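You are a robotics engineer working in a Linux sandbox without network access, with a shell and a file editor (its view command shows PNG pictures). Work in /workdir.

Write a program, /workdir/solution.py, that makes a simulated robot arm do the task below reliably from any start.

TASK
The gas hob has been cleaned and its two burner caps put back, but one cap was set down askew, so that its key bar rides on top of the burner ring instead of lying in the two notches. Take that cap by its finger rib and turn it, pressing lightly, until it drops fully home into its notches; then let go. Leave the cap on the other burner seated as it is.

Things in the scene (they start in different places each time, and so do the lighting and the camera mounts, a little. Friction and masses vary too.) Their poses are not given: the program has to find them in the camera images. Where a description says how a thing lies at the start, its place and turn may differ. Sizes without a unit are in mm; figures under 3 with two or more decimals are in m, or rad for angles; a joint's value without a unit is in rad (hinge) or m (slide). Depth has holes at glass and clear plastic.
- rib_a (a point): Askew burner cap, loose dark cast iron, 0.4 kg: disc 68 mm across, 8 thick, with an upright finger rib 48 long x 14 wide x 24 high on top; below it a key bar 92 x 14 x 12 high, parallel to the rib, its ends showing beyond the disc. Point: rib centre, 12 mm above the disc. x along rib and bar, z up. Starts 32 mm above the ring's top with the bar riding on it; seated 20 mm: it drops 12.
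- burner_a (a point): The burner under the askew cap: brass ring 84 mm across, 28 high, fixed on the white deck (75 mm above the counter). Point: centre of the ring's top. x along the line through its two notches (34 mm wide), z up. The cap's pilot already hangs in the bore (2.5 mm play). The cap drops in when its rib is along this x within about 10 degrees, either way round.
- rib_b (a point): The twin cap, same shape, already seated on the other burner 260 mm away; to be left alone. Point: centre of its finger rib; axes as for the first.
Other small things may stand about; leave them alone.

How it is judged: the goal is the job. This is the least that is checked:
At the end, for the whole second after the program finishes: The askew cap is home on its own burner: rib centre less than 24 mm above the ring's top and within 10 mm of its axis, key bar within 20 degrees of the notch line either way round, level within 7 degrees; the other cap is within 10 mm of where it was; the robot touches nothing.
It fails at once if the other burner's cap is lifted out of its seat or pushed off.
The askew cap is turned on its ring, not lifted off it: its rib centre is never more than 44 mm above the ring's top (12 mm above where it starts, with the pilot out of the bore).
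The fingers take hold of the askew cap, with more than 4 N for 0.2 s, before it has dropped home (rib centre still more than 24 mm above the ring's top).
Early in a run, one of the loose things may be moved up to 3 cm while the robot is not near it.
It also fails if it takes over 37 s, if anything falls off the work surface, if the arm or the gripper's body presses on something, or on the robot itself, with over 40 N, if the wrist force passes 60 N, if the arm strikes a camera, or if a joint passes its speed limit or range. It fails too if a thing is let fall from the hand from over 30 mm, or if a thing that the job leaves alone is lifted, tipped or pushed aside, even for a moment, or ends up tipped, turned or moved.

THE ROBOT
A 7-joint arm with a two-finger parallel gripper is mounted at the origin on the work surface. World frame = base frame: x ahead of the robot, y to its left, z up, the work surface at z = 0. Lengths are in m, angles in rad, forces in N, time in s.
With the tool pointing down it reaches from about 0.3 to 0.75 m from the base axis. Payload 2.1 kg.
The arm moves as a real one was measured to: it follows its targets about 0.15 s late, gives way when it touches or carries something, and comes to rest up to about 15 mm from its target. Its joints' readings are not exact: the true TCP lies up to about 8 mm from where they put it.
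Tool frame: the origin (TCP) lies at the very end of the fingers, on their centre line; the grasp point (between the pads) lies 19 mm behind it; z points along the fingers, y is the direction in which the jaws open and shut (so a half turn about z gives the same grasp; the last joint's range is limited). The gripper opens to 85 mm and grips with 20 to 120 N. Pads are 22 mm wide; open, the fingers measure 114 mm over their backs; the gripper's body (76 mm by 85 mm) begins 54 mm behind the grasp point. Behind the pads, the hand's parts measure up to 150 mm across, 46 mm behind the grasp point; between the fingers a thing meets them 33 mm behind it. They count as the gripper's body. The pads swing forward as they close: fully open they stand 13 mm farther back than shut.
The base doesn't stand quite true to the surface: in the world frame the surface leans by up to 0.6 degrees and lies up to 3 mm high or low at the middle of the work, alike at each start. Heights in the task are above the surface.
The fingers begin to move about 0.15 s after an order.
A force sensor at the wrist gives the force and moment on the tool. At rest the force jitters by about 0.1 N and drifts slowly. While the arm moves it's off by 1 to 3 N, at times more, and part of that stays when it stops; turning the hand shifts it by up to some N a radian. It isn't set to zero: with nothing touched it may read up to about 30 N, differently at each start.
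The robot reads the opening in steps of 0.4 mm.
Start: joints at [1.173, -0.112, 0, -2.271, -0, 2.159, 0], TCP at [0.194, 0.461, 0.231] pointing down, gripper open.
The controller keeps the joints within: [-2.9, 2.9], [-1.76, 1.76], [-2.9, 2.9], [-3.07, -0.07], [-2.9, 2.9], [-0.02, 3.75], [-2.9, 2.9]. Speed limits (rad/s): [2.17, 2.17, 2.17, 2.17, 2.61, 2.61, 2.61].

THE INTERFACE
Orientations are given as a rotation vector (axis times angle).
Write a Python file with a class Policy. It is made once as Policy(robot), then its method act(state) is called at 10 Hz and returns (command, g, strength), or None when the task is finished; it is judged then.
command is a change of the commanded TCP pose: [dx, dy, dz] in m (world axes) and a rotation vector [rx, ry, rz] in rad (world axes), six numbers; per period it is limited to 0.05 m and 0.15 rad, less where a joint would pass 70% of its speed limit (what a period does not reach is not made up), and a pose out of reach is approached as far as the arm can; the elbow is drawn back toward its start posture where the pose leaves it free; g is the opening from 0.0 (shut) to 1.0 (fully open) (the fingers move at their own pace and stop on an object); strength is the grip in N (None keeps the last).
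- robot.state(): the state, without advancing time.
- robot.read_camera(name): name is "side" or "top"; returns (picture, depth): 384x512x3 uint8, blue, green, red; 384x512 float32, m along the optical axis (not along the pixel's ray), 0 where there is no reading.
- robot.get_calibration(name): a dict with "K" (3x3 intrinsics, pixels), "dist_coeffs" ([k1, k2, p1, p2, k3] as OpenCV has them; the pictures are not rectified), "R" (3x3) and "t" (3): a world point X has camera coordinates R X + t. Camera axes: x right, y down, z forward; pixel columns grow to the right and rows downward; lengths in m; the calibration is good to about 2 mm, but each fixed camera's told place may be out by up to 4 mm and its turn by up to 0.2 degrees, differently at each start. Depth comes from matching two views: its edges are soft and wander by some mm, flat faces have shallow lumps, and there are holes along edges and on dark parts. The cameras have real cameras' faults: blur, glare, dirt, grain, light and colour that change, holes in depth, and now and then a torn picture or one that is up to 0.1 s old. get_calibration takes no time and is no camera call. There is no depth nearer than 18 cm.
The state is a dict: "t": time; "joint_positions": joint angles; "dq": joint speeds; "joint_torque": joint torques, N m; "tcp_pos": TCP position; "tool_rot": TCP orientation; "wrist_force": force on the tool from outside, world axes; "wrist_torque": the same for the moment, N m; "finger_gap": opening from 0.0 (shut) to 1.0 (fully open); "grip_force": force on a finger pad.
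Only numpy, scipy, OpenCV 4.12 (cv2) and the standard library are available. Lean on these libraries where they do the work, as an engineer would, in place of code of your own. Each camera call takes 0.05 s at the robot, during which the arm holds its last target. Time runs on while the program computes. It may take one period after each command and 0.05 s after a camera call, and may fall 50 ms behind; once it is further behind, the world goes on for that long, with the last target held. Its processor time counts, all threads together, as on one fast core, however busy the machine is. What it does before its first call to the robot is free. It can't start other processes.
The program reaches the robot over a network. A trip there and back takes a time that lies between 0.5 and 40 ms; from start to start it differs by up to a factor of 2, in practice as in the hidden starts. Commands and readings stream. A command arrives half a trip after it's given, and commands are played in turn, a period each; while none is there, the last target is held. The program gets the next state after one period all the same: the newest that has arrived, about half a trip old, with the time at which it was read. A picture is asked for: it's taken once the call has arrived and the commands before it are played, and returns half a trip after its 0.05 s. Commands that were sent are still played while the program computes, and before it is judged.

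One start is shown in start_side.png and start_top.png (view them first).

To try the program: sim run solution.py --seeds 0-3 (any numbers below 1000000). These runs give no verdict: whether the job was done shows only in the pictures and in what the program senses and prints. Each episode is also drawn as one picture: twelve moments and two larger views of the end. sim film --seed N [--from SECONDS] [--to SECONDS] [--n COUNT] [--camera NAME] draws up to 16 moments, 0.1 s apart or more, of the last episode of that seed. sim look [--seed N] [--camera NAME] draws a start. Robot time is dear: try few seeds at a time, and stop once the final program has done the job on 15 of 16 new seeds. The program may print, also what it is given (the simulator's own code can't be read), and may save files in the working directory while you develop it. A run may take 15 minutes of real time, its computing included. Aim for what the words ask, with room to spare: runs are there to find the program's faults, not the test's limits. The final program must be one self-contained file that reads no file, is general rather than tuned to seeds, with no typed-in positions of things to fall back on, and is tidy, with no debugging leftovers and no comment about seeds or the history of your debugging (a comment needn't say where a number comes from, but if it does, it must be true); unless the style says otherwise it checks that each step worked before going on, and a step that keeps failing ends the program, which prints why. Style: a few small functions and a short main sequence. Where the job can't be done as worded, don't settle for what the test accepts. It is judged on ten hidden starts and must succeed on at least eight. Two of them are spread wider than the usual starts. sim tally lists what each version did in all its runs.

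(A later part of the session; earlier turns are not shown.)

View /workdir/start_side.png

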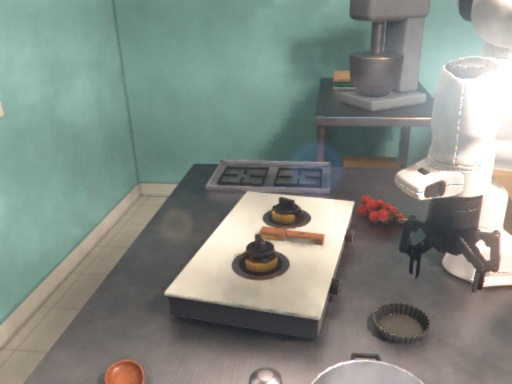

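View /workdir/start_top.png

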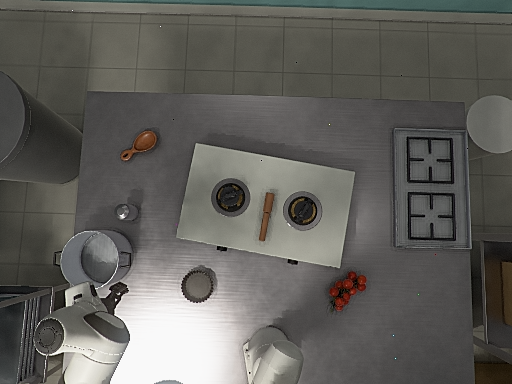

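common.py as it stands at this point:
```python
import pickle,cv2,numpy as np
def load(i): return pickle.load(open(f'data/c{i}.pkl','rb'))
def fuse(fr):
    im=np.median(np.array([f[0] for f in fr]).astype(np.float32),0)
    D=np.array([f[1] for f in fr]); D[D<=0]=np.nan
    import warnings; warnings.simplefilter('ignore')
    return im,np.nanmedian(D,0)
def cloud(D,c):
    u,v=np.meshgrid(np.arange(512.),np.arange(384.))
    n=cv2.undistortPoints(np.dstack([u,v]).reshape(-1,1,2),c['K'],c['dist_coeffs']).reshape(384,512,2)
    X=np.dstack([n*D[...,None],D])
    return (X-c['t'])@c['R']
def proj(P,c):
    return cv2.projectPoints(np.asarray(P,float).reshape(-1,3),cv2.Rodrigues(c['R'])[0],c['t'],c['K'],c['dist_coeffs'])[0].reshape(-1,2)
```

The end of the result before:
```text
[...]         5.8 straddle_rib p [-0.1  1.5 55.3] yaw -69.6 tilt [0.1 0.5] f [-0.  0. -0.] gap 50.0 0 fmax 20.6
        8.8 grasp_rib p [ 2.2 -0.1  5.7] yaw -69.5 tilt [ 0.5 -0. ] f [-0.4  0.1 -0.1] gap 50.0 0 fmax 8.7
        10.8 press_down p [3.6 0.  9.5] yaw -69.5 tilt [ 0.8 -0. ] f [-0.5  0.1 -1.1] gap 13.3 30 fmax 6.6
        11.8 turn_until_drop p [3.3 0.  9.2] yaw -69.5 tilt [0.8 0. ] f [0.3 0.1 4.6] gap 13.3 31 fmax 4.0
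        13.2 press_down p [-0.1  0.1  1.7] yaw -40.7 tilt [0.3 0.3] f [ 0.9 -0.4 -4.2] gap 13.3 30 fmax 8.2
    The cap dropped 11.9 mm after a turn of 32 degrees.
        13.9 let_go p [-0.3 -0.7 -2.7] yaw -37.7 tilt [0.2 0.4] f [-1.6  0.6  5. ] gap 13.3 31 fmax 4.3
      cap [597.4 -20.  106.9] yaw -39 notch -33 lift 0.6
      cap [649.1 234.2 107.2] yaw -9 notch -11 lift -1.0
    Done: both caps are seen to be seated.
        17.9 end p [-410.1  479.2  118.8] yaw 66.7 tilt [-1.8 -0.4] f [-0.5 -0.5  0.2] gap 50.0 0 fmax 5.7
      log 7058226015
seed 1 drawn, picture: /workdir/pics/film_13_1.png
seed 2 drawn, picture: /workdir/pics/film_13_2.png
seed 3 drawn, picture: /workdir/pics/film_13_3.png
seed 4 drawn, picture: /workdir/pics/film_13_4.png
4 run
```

```bash
cd /workdir; sed -n '52,128p' logs/7058209103.txt; cat > diff.py <<'E'
import pickle,cv2,numpy as np,glob,sys,os
fs=sorted(glob.glob('logs/*.pkl'),key=os.path.getmtime)[-int(sys.argv[1]):]
o=[]
for f in fs:
    P=pickle.load(open(f,'rb')); a,b=P[0],P[-1]
    im=np.dstack([b[0].mean(2),b[0].mean(2),a[0].mean(2)]); im=np.clip(im*1.2,0,255).astype(np.uint8)[80:340,60:440].copy()
    cv2.putText(im,f[5:-4],(5,15),0,.5,(0,255,255)); o.append(im)
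while len(o)%4:o.append(o[0]*0)
cv2.imwrite('t.png',np.vstack([np.hstack(o[i:i+4]) for i in range(0,len(o),4)]))
E
python3 diff.py 4; sim film --seed 1 --from 6 --to 14 --n 12 --camera side; sim tally
```

View /workdir/t.png

```text
5.6 straddle_rib p [0.4 0.  7.1] yaw 51.5 tilt [-0.  0.] f [-0.2  0.1  0.4] gap 50.0 0
5.7 straddle_rib p [0.5 0.  5.6] yaw 51.5 tilt [-0.  0.] f [-0.1 -0.1  0.3] gap 50.0 0
5.8 straddle_rib p [0.4 0.1 4.2] yaw 51.5 tilt [0. 0.] f [-0.  -0.3  0.5] gap 50.0 0
5.9 straddle_rib p [0.3 0.1 2.8] yaw 51.5 tilt [0. 0.] f [-0.3  0.1  0. ] gap 50.0 0
6.0 straddle_rib p [0.3 0.1 1.3] yaw 51.5 tilt [0. 0.] f [-0.1 -0.2  0.4] gap 50.0 0
6.1 straddle_rib p [ 0.2  0.  -0.2] yaw 51.5 tilt [0. 0.] f [0.2 0.1 0.4] gap 50.0 0
6.2 straddle_rib p [ 0.4 -0.  -1.6] yaw 51.5 tilt [0.1 0. ] f [-0.4 -0.1  2.3] gap 50.0 1
6.3 straddle_rib p [ 0.9 -0.3 -1.9] yaw 51.5 tilt [0.1 0. ] f [-0.5 -0.4  2.5] gap 50.0 1
6.4 straddle_rib p [ 1.2 -0.5 -2.2] yaw 51.5 tilt [0.2 0. ] f [ 0.1 -0.4  3.6] gap 50.0 1
6.5 straddle_rib p [ 1.8 -0.8 -2.6] yaw 51.4 tilt [0.4 0. ] f [ 0.5 -1.4  4.1] gap 50.0 2
6.6 straddle_rib p [ 2.5 -1.3 -3.2] yaw 51.4 tilt [0.5 0. ] f [ 0.9 -1.3  4.7] gap 50.0 2
6.7 straddle_rib p [ 3.4 -1.8 -4. ] yaw 51.4 tilt [ 0.6 -0. ] f [ 1.1 -2.   5.3] gap 50.0 2
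6.8 straddle_rib p [ 3.7 -1.9 -4.2] yaw 51.4 tilt [ 0.7 -0. ] f [ 0.  -1.8  7. ] gap 50.0 4
6.9 straddle_rib p [ 3.7 -1.9 -4.1] yaw 51.4 tilt [0.7 0. ] f [-0.3 -1.6  5.7] gap 50.0 3
7.0 straddle_rib p [ 3.8 -1.8 -3.9] yaw 51.4 tilt [0.7 0. ] f [-0.8 -1.4  3.7] gap 50.0 2
7.1 straddle_rib p [ 4.  -1.3 -3.6] yaw 51.5 tilt [0.8 0. ] f [-0.7 -0.6  2. ] gap 50.0 1
7.2 straddle_rib p [ 4.3 -0.3 -2.8] yaw 51.6 tilt [0.9 0.1] f [-0.7 -0.6  0.3] gap 50.0 0
7.3 straddle_rib p [ 5.1  0.6 -1.1] yaw 51.7 tilt [1.1 0.1] f [-0.1 -0.5  0.7] gap 50.0 0
7.4 grasp_rib p [5.9 0.8 0.8] yaw 51.7 tilt [1.3 0.1] f [-0.3 -0.3  0.4] gap 50.0 0
7.5 grasp_rib p [6.5 0.5 2.2] yaw 51.6 tilt [1.4 0.1] f [-0.5 -0.3  0.1] gap 50.0 0
7.6 grasp_rib p [7.  0.4 3.3] yaw 51.6 tilt [1.6 0.1] f [-0.1 -0.   0.2] gap 47.8 0
7.7 grasp_rib p [7.1 0.4 3.6] yaw 51.6 tilt [1.6 0.2] f [ 0.3 -0.2  0.2] gap 38.5 0
7.8 grasp_rib p [7.1 0.5 3.6] yaw 51.6 tilt [1.6 0.2] f [0.2 0.  0.4] gap 36.3 0
7.9 grasp_rib p [7.1 0.5 3.6] yaw 51.6 tilt [1.6 0.2] f [ 0.2 -0.2  0.4] gap 34.1 0
8.0 grasp_rib p [7.1 0.5 3.6] yaw 51.6 tilt [1.6 0.2] f [ 0.  -0.   0.3] gap 31.8 0
8.1 grasp_rib p [7.1 0.5 3.5] yaw 51.6 tilt [1.6 0.2] f [ 0.4 -0.2  0.4] gap 29.6 0
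8.2 grasp_rib p [7.1 0.4 3.6] yaw 51.6 tilt [1.6 0.2] f [ 1.  -0.6  1.1] gap 27.8 0
8.3 grasp_rib p [7.1 0.2 3.7] yaw 51.6 tilt [1.6 0.2] f [ 0.9 -0.4  1.4] gap 25.5 0
8.4 grasp_rib p [7.2 0.1 3.8] yaw 51.6 tilt [1.6 0.2] f [ 0.9 -0.7  1.3] gap 23.3 0
8.5 grasp_rib p [ 7.3 -0.   3.9] yaw 51.5 tilt [1.6 0.2] f [ 0.7 -0.6  1.3] gap 21.1 1
8.6 grasp_rib p [ 7.4 -0.2  4.2] yaw 51.5 tilt [1.7 0.2] f [ 1.2 -0.8  1.7] gap 19.3 1
8.7 grasp_rib p [ 7.6 -0.4  4.4] yaw 51.5 tilt [1.7 0.2] f [ 0.8 -0.7  2.2] gap 17.0 2
8.8 grasp_rib p [ 7.7 -1.1  4.6] yaw 51.4 tilt [1.7 0.2] f [ 4.6 -4.3 -1.1] gap 15.2 15
8.9 grasp_rib p [ 8.1 -2.6  5. ] yaw 51.4 tilt [1.8 0.2] f [ 3.7 -2.1 -1.6] gap 13.7 30
9.0 grasp_rib p [ 8.2 -2.7  5. ] yaw 51.3 tilt [1.8 0.2] f [ 3.1 -2.1 -1.9] gap 13.7 29
9.1 grasp_rib p [ 8.2 -2.7  5. ] yaw 51.3 tilt [1.8 0.2] f [ 2.6 -1.4 -1.9] gap 13.7 29
9.2 grasp_rib p [ 8.3 -2.7  5.1] yaw 51.3 tilt [1.8 0.2] f [ 2.7 -1.1 -2. ] gap 13.7 29
9.3 press_down p [ 8.3 -2.8  5.1] yaw 51.3 tilt [1.8 0.2] f [ 2.2 -0.9 -2.1] gap 13.7 29
9.4 press_down p [ 8.3 -2.8  5.1] yaw 51.3 tilt [1.8 0.2] f [ 2.  -0.7 -2.3] gap 13.7 29
9.5 press_down p [ 8.3 -2.8  5.1] yaw 51.3 tilt [1.8 0.2] f [ 2.2 -0.8 -1.7] gap 13.7 29
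9.6 press_down p [ 8.3 -2.9  4.9] yaw 51.3 tilt [1.8 0.2] f [ 2.3 -0.8 -0.5] gap 13.7 28
9.7 press_down p [ 8.5 -3.   4.4] yaw 51.3 tilt [1.7 0.2] f [ 2.8 -0.7  0.3] gap 13.7 28
9.8 press_down p [ 9.1 -3.4  4. ] yaw 51.4 tilt [1.7 0.2] f [ 1.5 -1.   2.5] gap 13.3 29
9.9 press_down p [ 9.2 -3.4  4. ] yaw 51.4 tilt [1.7 0.2] f [-0.5 -0.5  4. ] gap 13.3 29
10.0 turn_until_drop p [ 9.1 -3.4  4. ] yaw 51.4 tilt [1.7 0.2] f [-0.6 -0.6  4.5] gap 13.3 29
10.1 turn_until_drop p [ 9.1 -3.5  4. ] yaw 51.4 tilt [1.7 0.2] f [-0.6 -0.3  5.1] gap 13.3 29
10.2 turn_until_drop p [ 9.2 -3.6  3.9] yaw 51.3 tilt [1.7 0.2] f [0.3 0.3 5.5] gap 13.3 29
10.3 turn_until_drop p [ 9.2 -3.9  3.9] yaw 49.9 tilt [1.7 0.2] f [ 1.5 -1.2  5. ] gap 13.3 29
10.4 turn_until_drop p [ 9.2 -4.5  3.9] yaw 47.3 tilt [1.7 0.2] f [ 1.6 -1.5  4.5] gap 13.3 29
10.5 turn_until_drop p [ 9.5 -5.   3.9] yaw 44.4 tilt [1.7 0.2] f [ 1.6 -2.5  4.2] gap 13.3 30
10.6 turn_until_drop p [ 9.9 -5.3  3.8] yaw 41.3 tilt [1.7 0.2] f [ 2.8 -2.4  3.4] gap 13.3 30
10.7 turn_until_drop p [10.3 -5.5  3.8] yaw 38.2 tilt [1.7 0.2] f [ 1.4 -2.3  4.3] gap 13.3 30
10.8 turn_until_drop p [10.8 -5.8  3.8] yaw 35.0 tilt [1.8 0.2] f [ 0.9 -1.1  5.5] gap 13.3 30
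10.9 turn_until_drop p [11.2 -5.9  3.8] yaw 31.8 tilt [1.8 0.2] f [ 2.  -2.2  5.5] gap 13.3 30
11.0 turn_until_drop p [11.6 -6.1  3.8] yaw 28.6 tilt [1.8 0.2] f [ 1.1 -2.8  5.5] gap 13.3 30
11.1 turn_until_drop p [12.1 -6.2  3.8] yaw 25.5 tilt [1.8 0.2] f [ 1.8 -2.3  5. ] gap 13.3 30
11.2 turn_until_drop p [12.4 -6.5  3.7] yaw 22.5 tilt [1.8 0.2] f [ 1.5 -2.1  5.4] gap 13.3 30
11.3 turn_until_drop p [12.5 -6.9  3.5] yaw 19.9 tilt [1.8 0.2] f [ 1.2 -1.7  5.6] gap 13.3 30
11.4 turn_until_drop p [12.7 -7.1  3.5] yaw 17.7 tilt [1.8 0.2] f [ 1.4 -2.5  4.6] gap 13.3 30
11.5 turn_until_drop p [12.9 -7.4  3.4] yaw 15.9 tilt [1.8 0.2] f [ 1.1 -3.   4.9] gap 13.3 30
11.6 turn_until_drop p [13.1 -7.6  3.4] yaw 14.5 tilt [1.8 0.2] f [ 0.6 -2.5  5.4] gap 13.3 30
11.7 turn_until_drop p [13.1 -7.9  3.2] yaw 13.2 tilt [1.8 0.2] f [ 0.6 -2.5  5.6] gap 13.3 30
11.8 turn_until_drop p [13.2 -8.   2.9] yaw 12.0 tilt [1.7 0.2] f [ 1.2 -1.6  5.3] gap 13.3 29
11.9 turn_until_drop p [13.1 -8.4  2.1] yaw 10.8 tilt [1.7 0.2] f [ 3.6 -2.8 -0.5] gap 13.3 30
12.0 press_down p [12.9 -9.4 -1.9] yaw 9.5 tilt [1.5 0.2] f [ 4.3 -2.7 -1.9] gap 13.3 30
12.1 press_down p [13.  -9.8 -5.6] yaw 8.4 tilt [1.3 0.1] f [ 3.4 -1.9 -2.9] gap 13.3 30
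12.2 press_down p [13.2 -9.8 -7.8] yaw 7.6 tilt [1.2 0.1] f [ 1.8 -1.5 -0.6] gap 13.3 30
12.3 press_down p [ 13.6 -10.   -7.9] yaw 7.3 tilt [1.2 0.1] f [-0.7 -0.2  1.6] gap 13.3 29
12.4 press_down p [ 13.6 -10.   -8. ] yaw 7.2 tilt [1.2 0.1] f [-1.4 -0.2  2.6] gap 13.3 29
12.5 press_down p [ 13.6 -10.   -8. ] yaw 7.1 tilt [1.2 0.1] f [-1.7 -0.3  3.6] gap 13.3 29
12.6 let_go p [ 13.6 -10.   -8. ] yaw 7.1 tilt [1.2 0.1] f [-1.8 -0.2  4.2] gap 13.3 29
12.7 let_go p [ 13.5 -10.   -8.1] yaw 7.1 tilt [1.2 0.1] f [-1.9 -0.1  4.5] gap 13.3 29
12.8 let_go p [ 13.5 -10.   -8. ] yaw 7.1 tilt [1.2 0.1] f [-2.   0.2  4.6] gap 13.3 29
12.9 let_go p [ 13.6 -10.   -8. ] yaw 7.1 tilt [1.2 0.1] f [-1.9 -0.2  4.6] gap 13.3 29
13.0 let_go p [ 13.6 -10.   -8. ] yaw 7.1 tilt [1.2 0.1] f [-2.2  0.1  4.4] gap 13.3 29
13.1 let_go p [ 13.6 -10.1  -8.1] yaw 7.1 tilt [1.2 0.1] f [-0.3  0.5  0.8] gap 15.9 0
13.2 let_go p [ 13.5 -10.2  -8.2] yaw 7.1 tilt [1.2 0.1] f [-0.4 -0.3  0.6] gap 30.4 0
picture: /workdir/pics/part_0_1.png
version 1, cap.py: 8 runs, on seeds 0-7; peak wrist force 0 N, highest fall 0 mm, largest shift of a thing to be left alone 0 mm
version 2, exp.py: 1 runs, on seeds 0; peak wrist force 8 N, highest fall 0 mm, largest shift of a thing to be left alone 0 mm
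version 3, dev.py: 4 runs, on seeds 1-4; peak wrist force 10 N, highest fall 0 mm, largest shift of a thing to be left alone 0 mm
The program as it stands hasn't run.
```

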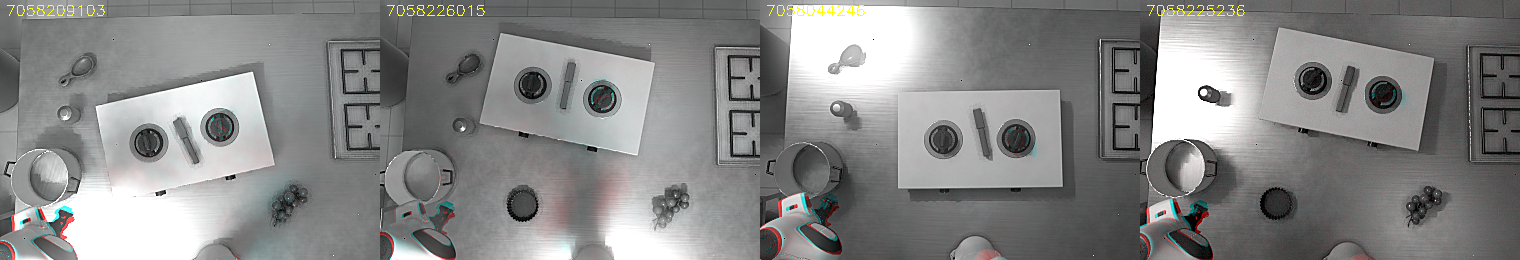

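```bash
cd /workdir; python3 mkdev.py; cat >> dev.py <<'E'
def approach(hand, cap, yaw, travel_z):
    hand.order = 0.0
    hover = cap.disc + [0, 0, HOVER]
    yield from hand.move(np.r_[hover[:2], travel_z], yaw)
    yield from hand.move(hover, yaw)
    yield from hand.settle(hover, yaw)
    yield from hand.wait(.3)
    pickle.dump(dict(pos=hand.pos,yaw=hand.yaw,side=[RB[0].read_camera('side') for _ in range(5)],side_cal=RB[0].get_calibration('side'),ref=cap.disc),open(f'/workdir/logs/{TAG}.hov','wb'))
    hand.order=APPROACH_GAP
    yield from hand.wait(.5)
    yield from hand.zero_force()
RB=[]
_i=Policy.__init__
def _init(s,r): RB.append(r); _i(s,r)
Policy.__init__=_init
E
sim run dev.py --seeds 1-1 | grep -vE "straddle|  end"; sim run dev.py --seeds 5-9| grep -vE "straddle|  end"
cat > hv.py <<'E'
from common import *
import glob,os
o=[]
for f in sorted(glob.glob('logs/*.hov'),key=os.path.getmtime):
    d=pickle.load(open(f,'rb')); im,D=fuse(d['side']); P=cloud(D,d['side_cal']); ref=d['ref']
    a,b=proj(ref+[0,0,.04],d['side_cal'])[0].astype(int); r=40
    c=im[b-r:b+r,a-r:a+r]; c=(np.clip(c/np.percentile(c,90),0,1)**.6*255).astype(np.uint8)
    z=P[b-r:b+r,a-r:a+r,1]-ref[1]; zc=cv2.applyColorMap(np.clip(np.nan_to_num((z+.05)/.1*255),0,255).astype(np.uint8),cv2.COLORMAP_TURBO); zc[np.isnan(z)]=255
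    Q=(P-ref).reshape(-1,3); Q=Q[(np.hypot(Q[:,0],Q[:,1])<.07)&(Q[:,2]>.008)&(Q[:,2]<.1)]
    pl=np.zeros((320,320,3),np.uint8); p2=pl.copy()
    for q in Q:
        cv2.circle(p2,(int(160+q[1]*2500),int(300-q[2]*2500)),1,(255,255,255),-1)
        if q[2]<.075: cv2.circle(pl,(int(160-q[0]*3000),int(160+q[1]*3000)),1,(0,255,0) if q[2]>.04 else (0,0,255),-1)
    print(f,((d['pos']-ref)*1e3).round(1),np.degrees(d['yaw']).round())
    o.append(np.vstack([cv2.resize(c,(320,320)),cv2.resize(zc,(320,320),interpolation=0),pl,p2]))
cv2.imwrite('t.png',np.hstack(o))
E
python3 hv.py
```

View /workdir/t.png

```text
seed 1: ran (19.65 s)
  peaks (forces smoothed over 0.04 s; joint_speed as a share of its limit): {'wrist_N': 8.07, 'joint_speed': 0.34}
  printed:
      cap [493.7 -18.1 121.7] yaw 51 notch 7 lift 11.6
      cap [441.7 234.4 112.3] yaw 18 notch 14 lift -0.1
        8.7 grasp_rib p [5.8 0.9 0.3] yaw 51.7 tilt [1.2 0.1] f [ 0.1 -0.3 -0.1] gap 50.0 0 fmax 8.4
        10.6 press_down p [ 8.3 -2.8  5.1] yaw 51.4 tilt [1.8 0.1] f [ 2.6 -0.9 -2.4] gap 13.7 29 fmax 6.0
        11.3 turn_until_drop p [ 9.1 -3.4  4. ] yaw 51.4 tilt [1.7 0.2] f [-0.4 -0.4  4.3] gap 13.3 29 fmax 4.2
        13.3 press_down p [12.8 -9.1 -0.6] yaw 9.6 tilt [1.6 0.1] f [ 4.3 -1.5 -2.2] gap 13.3 29 fmax 7.2
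    The cap dropped 12.0 mm after a turn of -44 degrees.
        14.1 let_go p [13.5 -9.7 -8. ] yaw 7.2 tilt [1.1 0.1] f [-1.7 -0.3  4.6] gap 13.3 30 fmax 5.1
      cap [440.9 234.1 112.6] yaw 18 notch 14 lift 0.1
      cap [490.3 -18.1 109.3] yaw 8 notch 5 lift -0.8
    Done: both caps are seen to be seated.
        17.8 end p [-250.6  223.6  111.7] yaw 66.8 tilt [-0.9 -0.3] f [0.5 0.2 0. ] gap 50.0 0 fmax 3.1
      log 7197394929
seed 1 drawn, picture: /workdir/pics/film_14_1.png
1 run
seed 5: ran (19.88 s)
  peaks (forces smoothed over 0.04 s; joint_speed as a share of its limit): {'wrist_N': 8.71, 'joint_speed': 0.31}
  printed:
      cap [476.8 179.1 121. ] yaw 40 notch -37 lift 12.3
      cap [449.5 -78.7 107.7] yaw -22 notch -26 lift 0.5
        8.0 grasp_rib p [2.1 1.5 4. ] yaw 39.8 tilt [0.5 0.4] f [ 0.5  0.4 -0.1] gap 50.0 0 fmax 8.5
        9.9 press_down p [4.3 0.1 7.5] yaw 39.6 tilt [0.9 0.6] f [ 0.5 -0.7 -0.2] gap 13.3 30 fmax 3.1
        10.8 turn_until_drop p [ 4.3 -0.1  7.4] yaw 39.6 tilt [0.9 0.6] f [-0.6 -0.4  4.5] gap 13.3 30 fmax 3.8
        13.5 press_down p [ 4.  -1.4 -0.9] yaw -30.6 tilt [ 0.8 -0. ] f [ 3.2 -0.2 -3.7] gap 13.3 30 fmax 6.9
    The cap dropped 12.1 mm after a turn of -73 degrees.
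        14.3 let_go p [ 3.9 -0.9 -4.7] yaw -33.1 tilt [ 0.7 -0.1] f [-1.  -0.2  4.5] gap 13.3 31 fmax 4.9
      cap [475.6 180.  109.2] yaw -34 notch -37 lift 0.4
      cap [448.8 -78.6 107.4] yaw -21 notch -25 lift 0.4
    Done: both caps are seen to be seated.
        18.1 end p [-283.6  281.3  115.6] yaw 65.2 tilt [0.3 0.4] f [ 0.4 -0.1  0.1] gap 50.0 0 fmax 4.4
      log 7263384985
seed 6: ran (18.99 s)
  peaks (forces smoothed over 0.04 s; joint_speed as a share of its limit): {'wrist_N': 6.39, 'joint_speed': 0.31}
  printed:
      cap [523.9  82.3 121.3] yaw 25 notch -14 lift 12.1
      cap [ 512.4 -176.5  109.7] yaw 21 notch 20 lift 1.4
        8.2 grasp_rib p [1.7 0.8 2.7] yaw 25.2 tilt [0.4 0.2] f [ 0.5  0.  -0.2] gap 50.0 0 fmax 6.6
        10.1 press_down p [ 3.5 -0.9  6.3] yaw 24.9 tilt [0.8 0.5] f [ 0.8 -0.3 -1. ] gap 13.3 30 fmax 3.0
        11.0 turn_until_drop p [ 3.4 -1.   6.1] yaw 24.9 tilt [0.7 0.5] f [-0.4 -0.1  4.5] gap 13.3 30 fmax 3.9
        12.8 press_down p [ 2.   0.5 -2.7] yaw -11.1 tilt [0.4 0.4] f [ 0.6  0.1 -3.2] gap 13.3 30 fmax 6.5
    The cap dropped 11.8 mm after a turn of -39 degrees.
        13.6 let_go p [ 2.6  1.  -5.7] yaw -13.5 tilt [0.5 0.4] f [-1.1 -0.3  4.3] gap 13.3 30 fmax 6.5
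      cap [ 513.4 -176.4  109.1] yaw 21 notch 20 lift 0.8
      cap [521.9  83.8 109.3] yaw -17 notch -14 lift 0.0
    Done: both caps are seen to be seated.
        17.1 end p [-323.4  637.8  115.3] yaw 64.9 tilt [-0.3  0.4] f [-0.1  0.9  0. ] gap 50.0 0 fmax 3.6
      log 7263385827
seed 7: ran (20.05 s)
  peaks (forces smoothed over 0.04 s; joint_speed as a share of its limit): {'wrist_N': 6.99, 'joint_speed': 0.41}
  printed:
      cap [ 493.  -184.1  121. ] yaw -21 notch 14 lift 11.8
      cap [524.5  73.  111.5] yaw -25 notch -22 lift 0.7
        9.0 grasp_rib p [1.7 0.2 0.9] yaw -20.5 tilt [0.4 0.1] f [ 0.4  0.2 -0. ] gap 50.0 0 fmax 6.9
        10.9 press_down p [ 2.7 -1.7  4.6] yaw -20.8 tilt [0.9 0.2] f [-0.3 -0.2 -1.3] gap 13.3 30 fmax 6.4
        11.8 turn_until_drop p [ 2.5 -1.6  4.4] yaw -20.8 tilt [0.9 0.2] f [-0.  -0.2  4.3] gap 13.3 31 fmax 3.6
        13.4 press_down p [-0.8 -4.2 -4.6] yaw 10.9 tilt [0.4 0.7] f [ 2.8 -2.8 -4.3] gap 13.3 30 fmax 6.5
    The cap dropped 11.8 mm after a turn of 34 degrees.
        14.2 let_go p [ 0.  -3.6 -7.4] yaw 13.5 tilt [0.3 0.8] f [-1.6  0.5  4.3] gap 13.3 32 fmax 6.1
      cap [523.8  73.3 111.6] yaw -26 notch -23 lift 0.6
      cap [ 491.3 -182.6  109.8] yaw 13 notch 15 lift 0.6
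    Done: both caps are seen to be seated.
        18.2 end p [-330.2  374.8  113.3] yaw 68.4 tilt [-2.2 -0.2] f [ 0.1  0.6 -0.5] gap 50.0 0 fmax 5.1
      log 7263385177
seed 8: ran (20.12 s)
  peaks (forces smoothed over 0.04 s; joint_speed as a share of its limit): {'wrist_N': 7.08, 'joint_speed': 0.39}
  printed:
      cap [557.4 136.5 121.7] yaw 68 notch 0 lift 12.0
      cap [ 591.9 -118.4  109. ] yaw -2 notch -7 lift 0.6
        8.5 grasp_rib p [2.  0.6 4.3] yaw 67.6 tilt [0.5 0.1] f [-0.2  0.5 -0.5] gap 50.0 0 fmax 7.5
        10.4 press_down p [3.6 0.7 7.9] yaw 67.6 tilt [0.9 0.2] f [-0.1  0.1 -1.8] gap 13.3 31 fmax 2.9
        11.4 turn_until_drop p [3.5 0.7 7.6] yaw 67.6 tilt [0.8 0.2] f [-0.2 -0.1  4.4] gap 13.3 31 fmax 4.2
        13.9 press_down p [ 3.5 -0.2  0.5] yaw 4.9 tilt [ 0.5 -0.7] f [ 3.6  2.3 -3.5] gap 13.3 30 fmax 6.8
    The cap dropped 11.6 mm after a turn of -65 degrees.
        14.9 let_go p [ 4.2  0.7 -3.9] yaw 2.2 tilt [ 0.3 -0.8] f [-1.3 -0.7  4.3] gap 13.3 31 fmax 5.5
      cap [ 592.4 -118.4  108.8] yaw -4 notch -7 lift 0.4
      cap [555.2 137.1 109.5] yaw 5 notch 0 lift -0.1
    Done: both caps are seen to be seated.
        18.3 end p [-400.7  569.9  118.2] yaw 65.4 tilt [-0.2 -1.4] f [0.4 0.1 0.1] gap 50.0 0 fmax 6.6
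      log 7264967203
seed 9: ran (21.26 s)
  peaks (forces smoothed over 0.04 s; joint_speed as a share of its limit): {'wrist_N': 8.23, 'joint_speed': 0.61}
  printed:
      cap [602.3  89.6 123.2] yaw -76 notch 36 lift 11.8
      cap [ 636.2 -169.   110.1] yaw -27 notch -24 lift -0.1
        9.9 grasp_rib p [1.9 0.3 2.7] yaw 103.8 tilt [0.5 0.1] f [ 0.2 -0.5  1. ] gap 50.0 0 fmax 8.5
        11.8 press_down p [3.  0.6 6.1] yaw 103.8 tilt [0.8 0.1] f [-0.7 -0.1 -0.7] gap 13.3 31 fmax 7.3
        12.7 turn_until_drop p [2.7 0.6 5.9] yaw 103.8 tilt [0.8 0.1] f [0.4 0.1 4.2] gap 13.3 31 fmax 4.1
        15.2 press_down p [ 3.6 -1.9 -3.1] yaw 41.0 tilt [ 0.7 -1.2] f [ 6.1 -0.5 -4.1] gap 13.3 30 fmax 7.7
    The cap dropped 11.4 mm after a turn of -65 degrees.
        15.8 let_go p [ 4.4 -1.8 -5.5] yaw 38.4 tilt [ 0.6 -1.2] f [-1.4 -0.4  4.3] gap 13.3 31 fmax 7.4
      cap [ 637.  -169.   110.3] yaw -25 notch -24 lift 0.3
      cap [600.6  88.7 111.3] yaw 41 notch 36 lift -0.0
    Done: both caps are seen to be seated.
        19.4 end p [-445.5  620.9  117. ] yaw 67.5 tilt [-1.1 -1.1] f [-0.  -0.2  0.4] gap 50.0 0 fmax 4.1
      log 7330116510
seed 5 drawn, picture: /workdir/pics/film_19_5.png
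seed 6 drawn, picture: /workdir/pics/film_19_6.png
seed 7 drawn, picture: /workdir/pics/film_19_7.png
seed 8 drawn, picture: /workdir/pics/film_19_8.png
seed 9 drawn, picture: /workdir/pics/film_19_9.png
5 run
logs/7197394929.hov [ 1.5 -0.4 55.5] 51.0
logs/7263384985.hov [ 2.7  0.9 55.2] 40.0
logs/7263385827.hov [ 2.5  0.3 55.4] 25.0
logs/7263385177.hov [ 1.7 -0.8 55.4] -21.0
logs/7264967203.hov [ 1.5  2.4 54.4] 67.0
logs/7330116510.hov [-0.4  0.  54.9] 104.0
```

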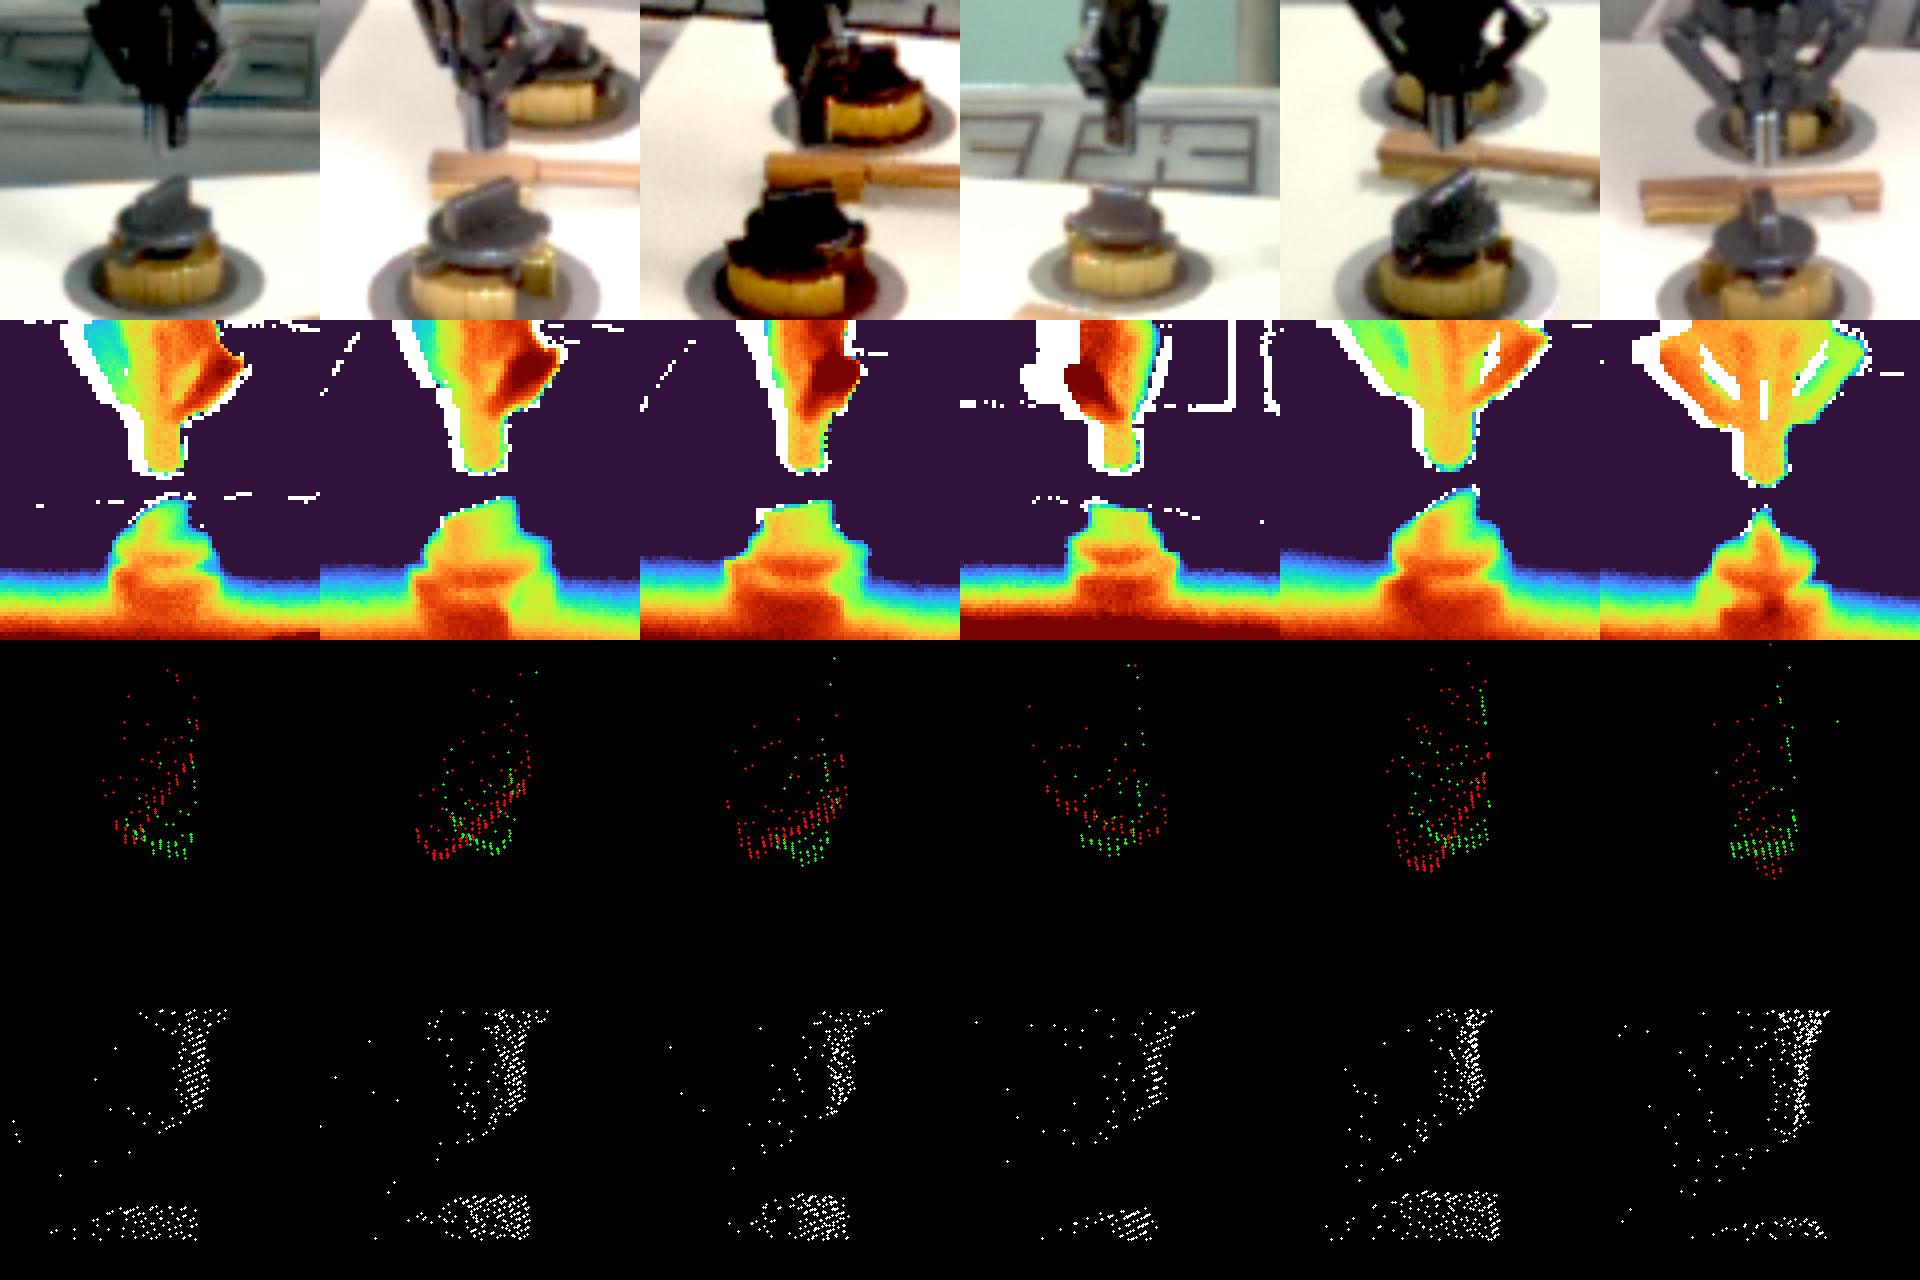

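```bash
cd /workdir; cat > hv2.py <<'E'
from common import *
import glob,os
for f in sorted(glob.glob('logs/*.hov'),key=os.path.getmtime):
    d=pickle.load(open(f,'rb'))
    for fr in (d['side'][:3],d['side']):
        im,D=fuse(fr); P=cloud(D,d['side_cal']); ref=d['ref']
        Q=(P-ref).reshape(-1,3); Q=Q[(np.hypot(Q[:,0],Q[:,1])<.06)]
        z=Q[:,2]; low=Q[(z>0)&(z<.036)]
        top=np.sort(low[:,2])[-10]
        rib=low[(low[:,2]>top-.012)]
        tz=z-(d['pos'][2]-ref[2]); tip=Q[(tz>.005)&(tz<.025)]
        r=np.median(rib,0);t=np.median(tip,0)
        print(f,len(rib),len(tip),round(top*1e3),(r*1e3).round(1),(t*1e3).round(1),'axis at',((r-t+d['pos']-ref)*1e3).round(1)[:2])
E
python3 hv2.py; python3 diff.py 6
python3 - <<'E'
import pickle,glob,numpy as np
for f in glob.glob('/workdir/logs/*.pkl')[:6]:
    P=pickle.load(open(f,'rb'))[0][1]; m=(P[...,0]>.3)&(P[...,0]<.9)&(abs(P[...,1])<.8)&(P[...,2]<.2)
    print(np.sort(P[m&(P[...,1]>.45)][:,2])[-30])
E
```

View /workdir/t.png

```text
logs/7197394929.hov 81 61 20 [ 1.7 -0.9 15.4] [-0.4 14.4 70.8] axis at [  3.5 -15.7]
logs/7197394929.hov 80 61 20 [ 1.7 -3.1 16.2] [-0.2 14.1 70.6] axis at [  3.3 -17.6]
logs/7263384985.hov 121 80 25 [ 0.4  6.1 20.6] [-1.7 13.1 71.1] axis at [ 4.8 -6.1]
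logs/7263384985.hov 125 83 25 [ 2.2  6.3 20.3] [-1.7 12.9 70.8] axis at [ 6.6 -5.8]
logs/7263385827.hov 105 63 24 [ 2.5  7.3 20.3] [-3.  15.3 71.4] axis at [ 8.  -7.7]
logs/7263385827.hov 105 64 25 [ 2.9  7.  20.2] [-2.7 15.6 71. ] axis at [ 8.1 -8.2]
logs/7263385177.hov 85 49 19 [ 5.2  4.7 14.3] [ 1.  13.4 71.9] axis at [ 5.9 -9.5]
logs/7263385177.hov 83 54 18 [ 5.3  4.6 14.2] [ 0.9 13.6 71.9] axis at [ 6.1 -9.7]
logs/7264967203.hov 104 84 27 [-3.1  6.5 21.8] [-6.4 12.6 71. ] axis at [ 4.8 -3.7]
logs/7264967203.hov 107 82 27 [-3.1  5.9 21.7] [-6.6 12.5 70.9] axis at [ 5.  -4.1]
logs/7330116510.hov 68 80 15 [-1.1 11.3 11.9] [-3.7 16.  69.5] axis at [ 2.1 -4.7]
logs/7330116510.hov 71 80 15 [-0.8  9.9 10.7] [-3.8 15.8 69.9] axis at [ 2.5 -5.9]
0.12147269969218766
0.1318590556345145
0.1318590556345145
0.12297189630360994
0.12242562701628576
0.1252383108914009
```

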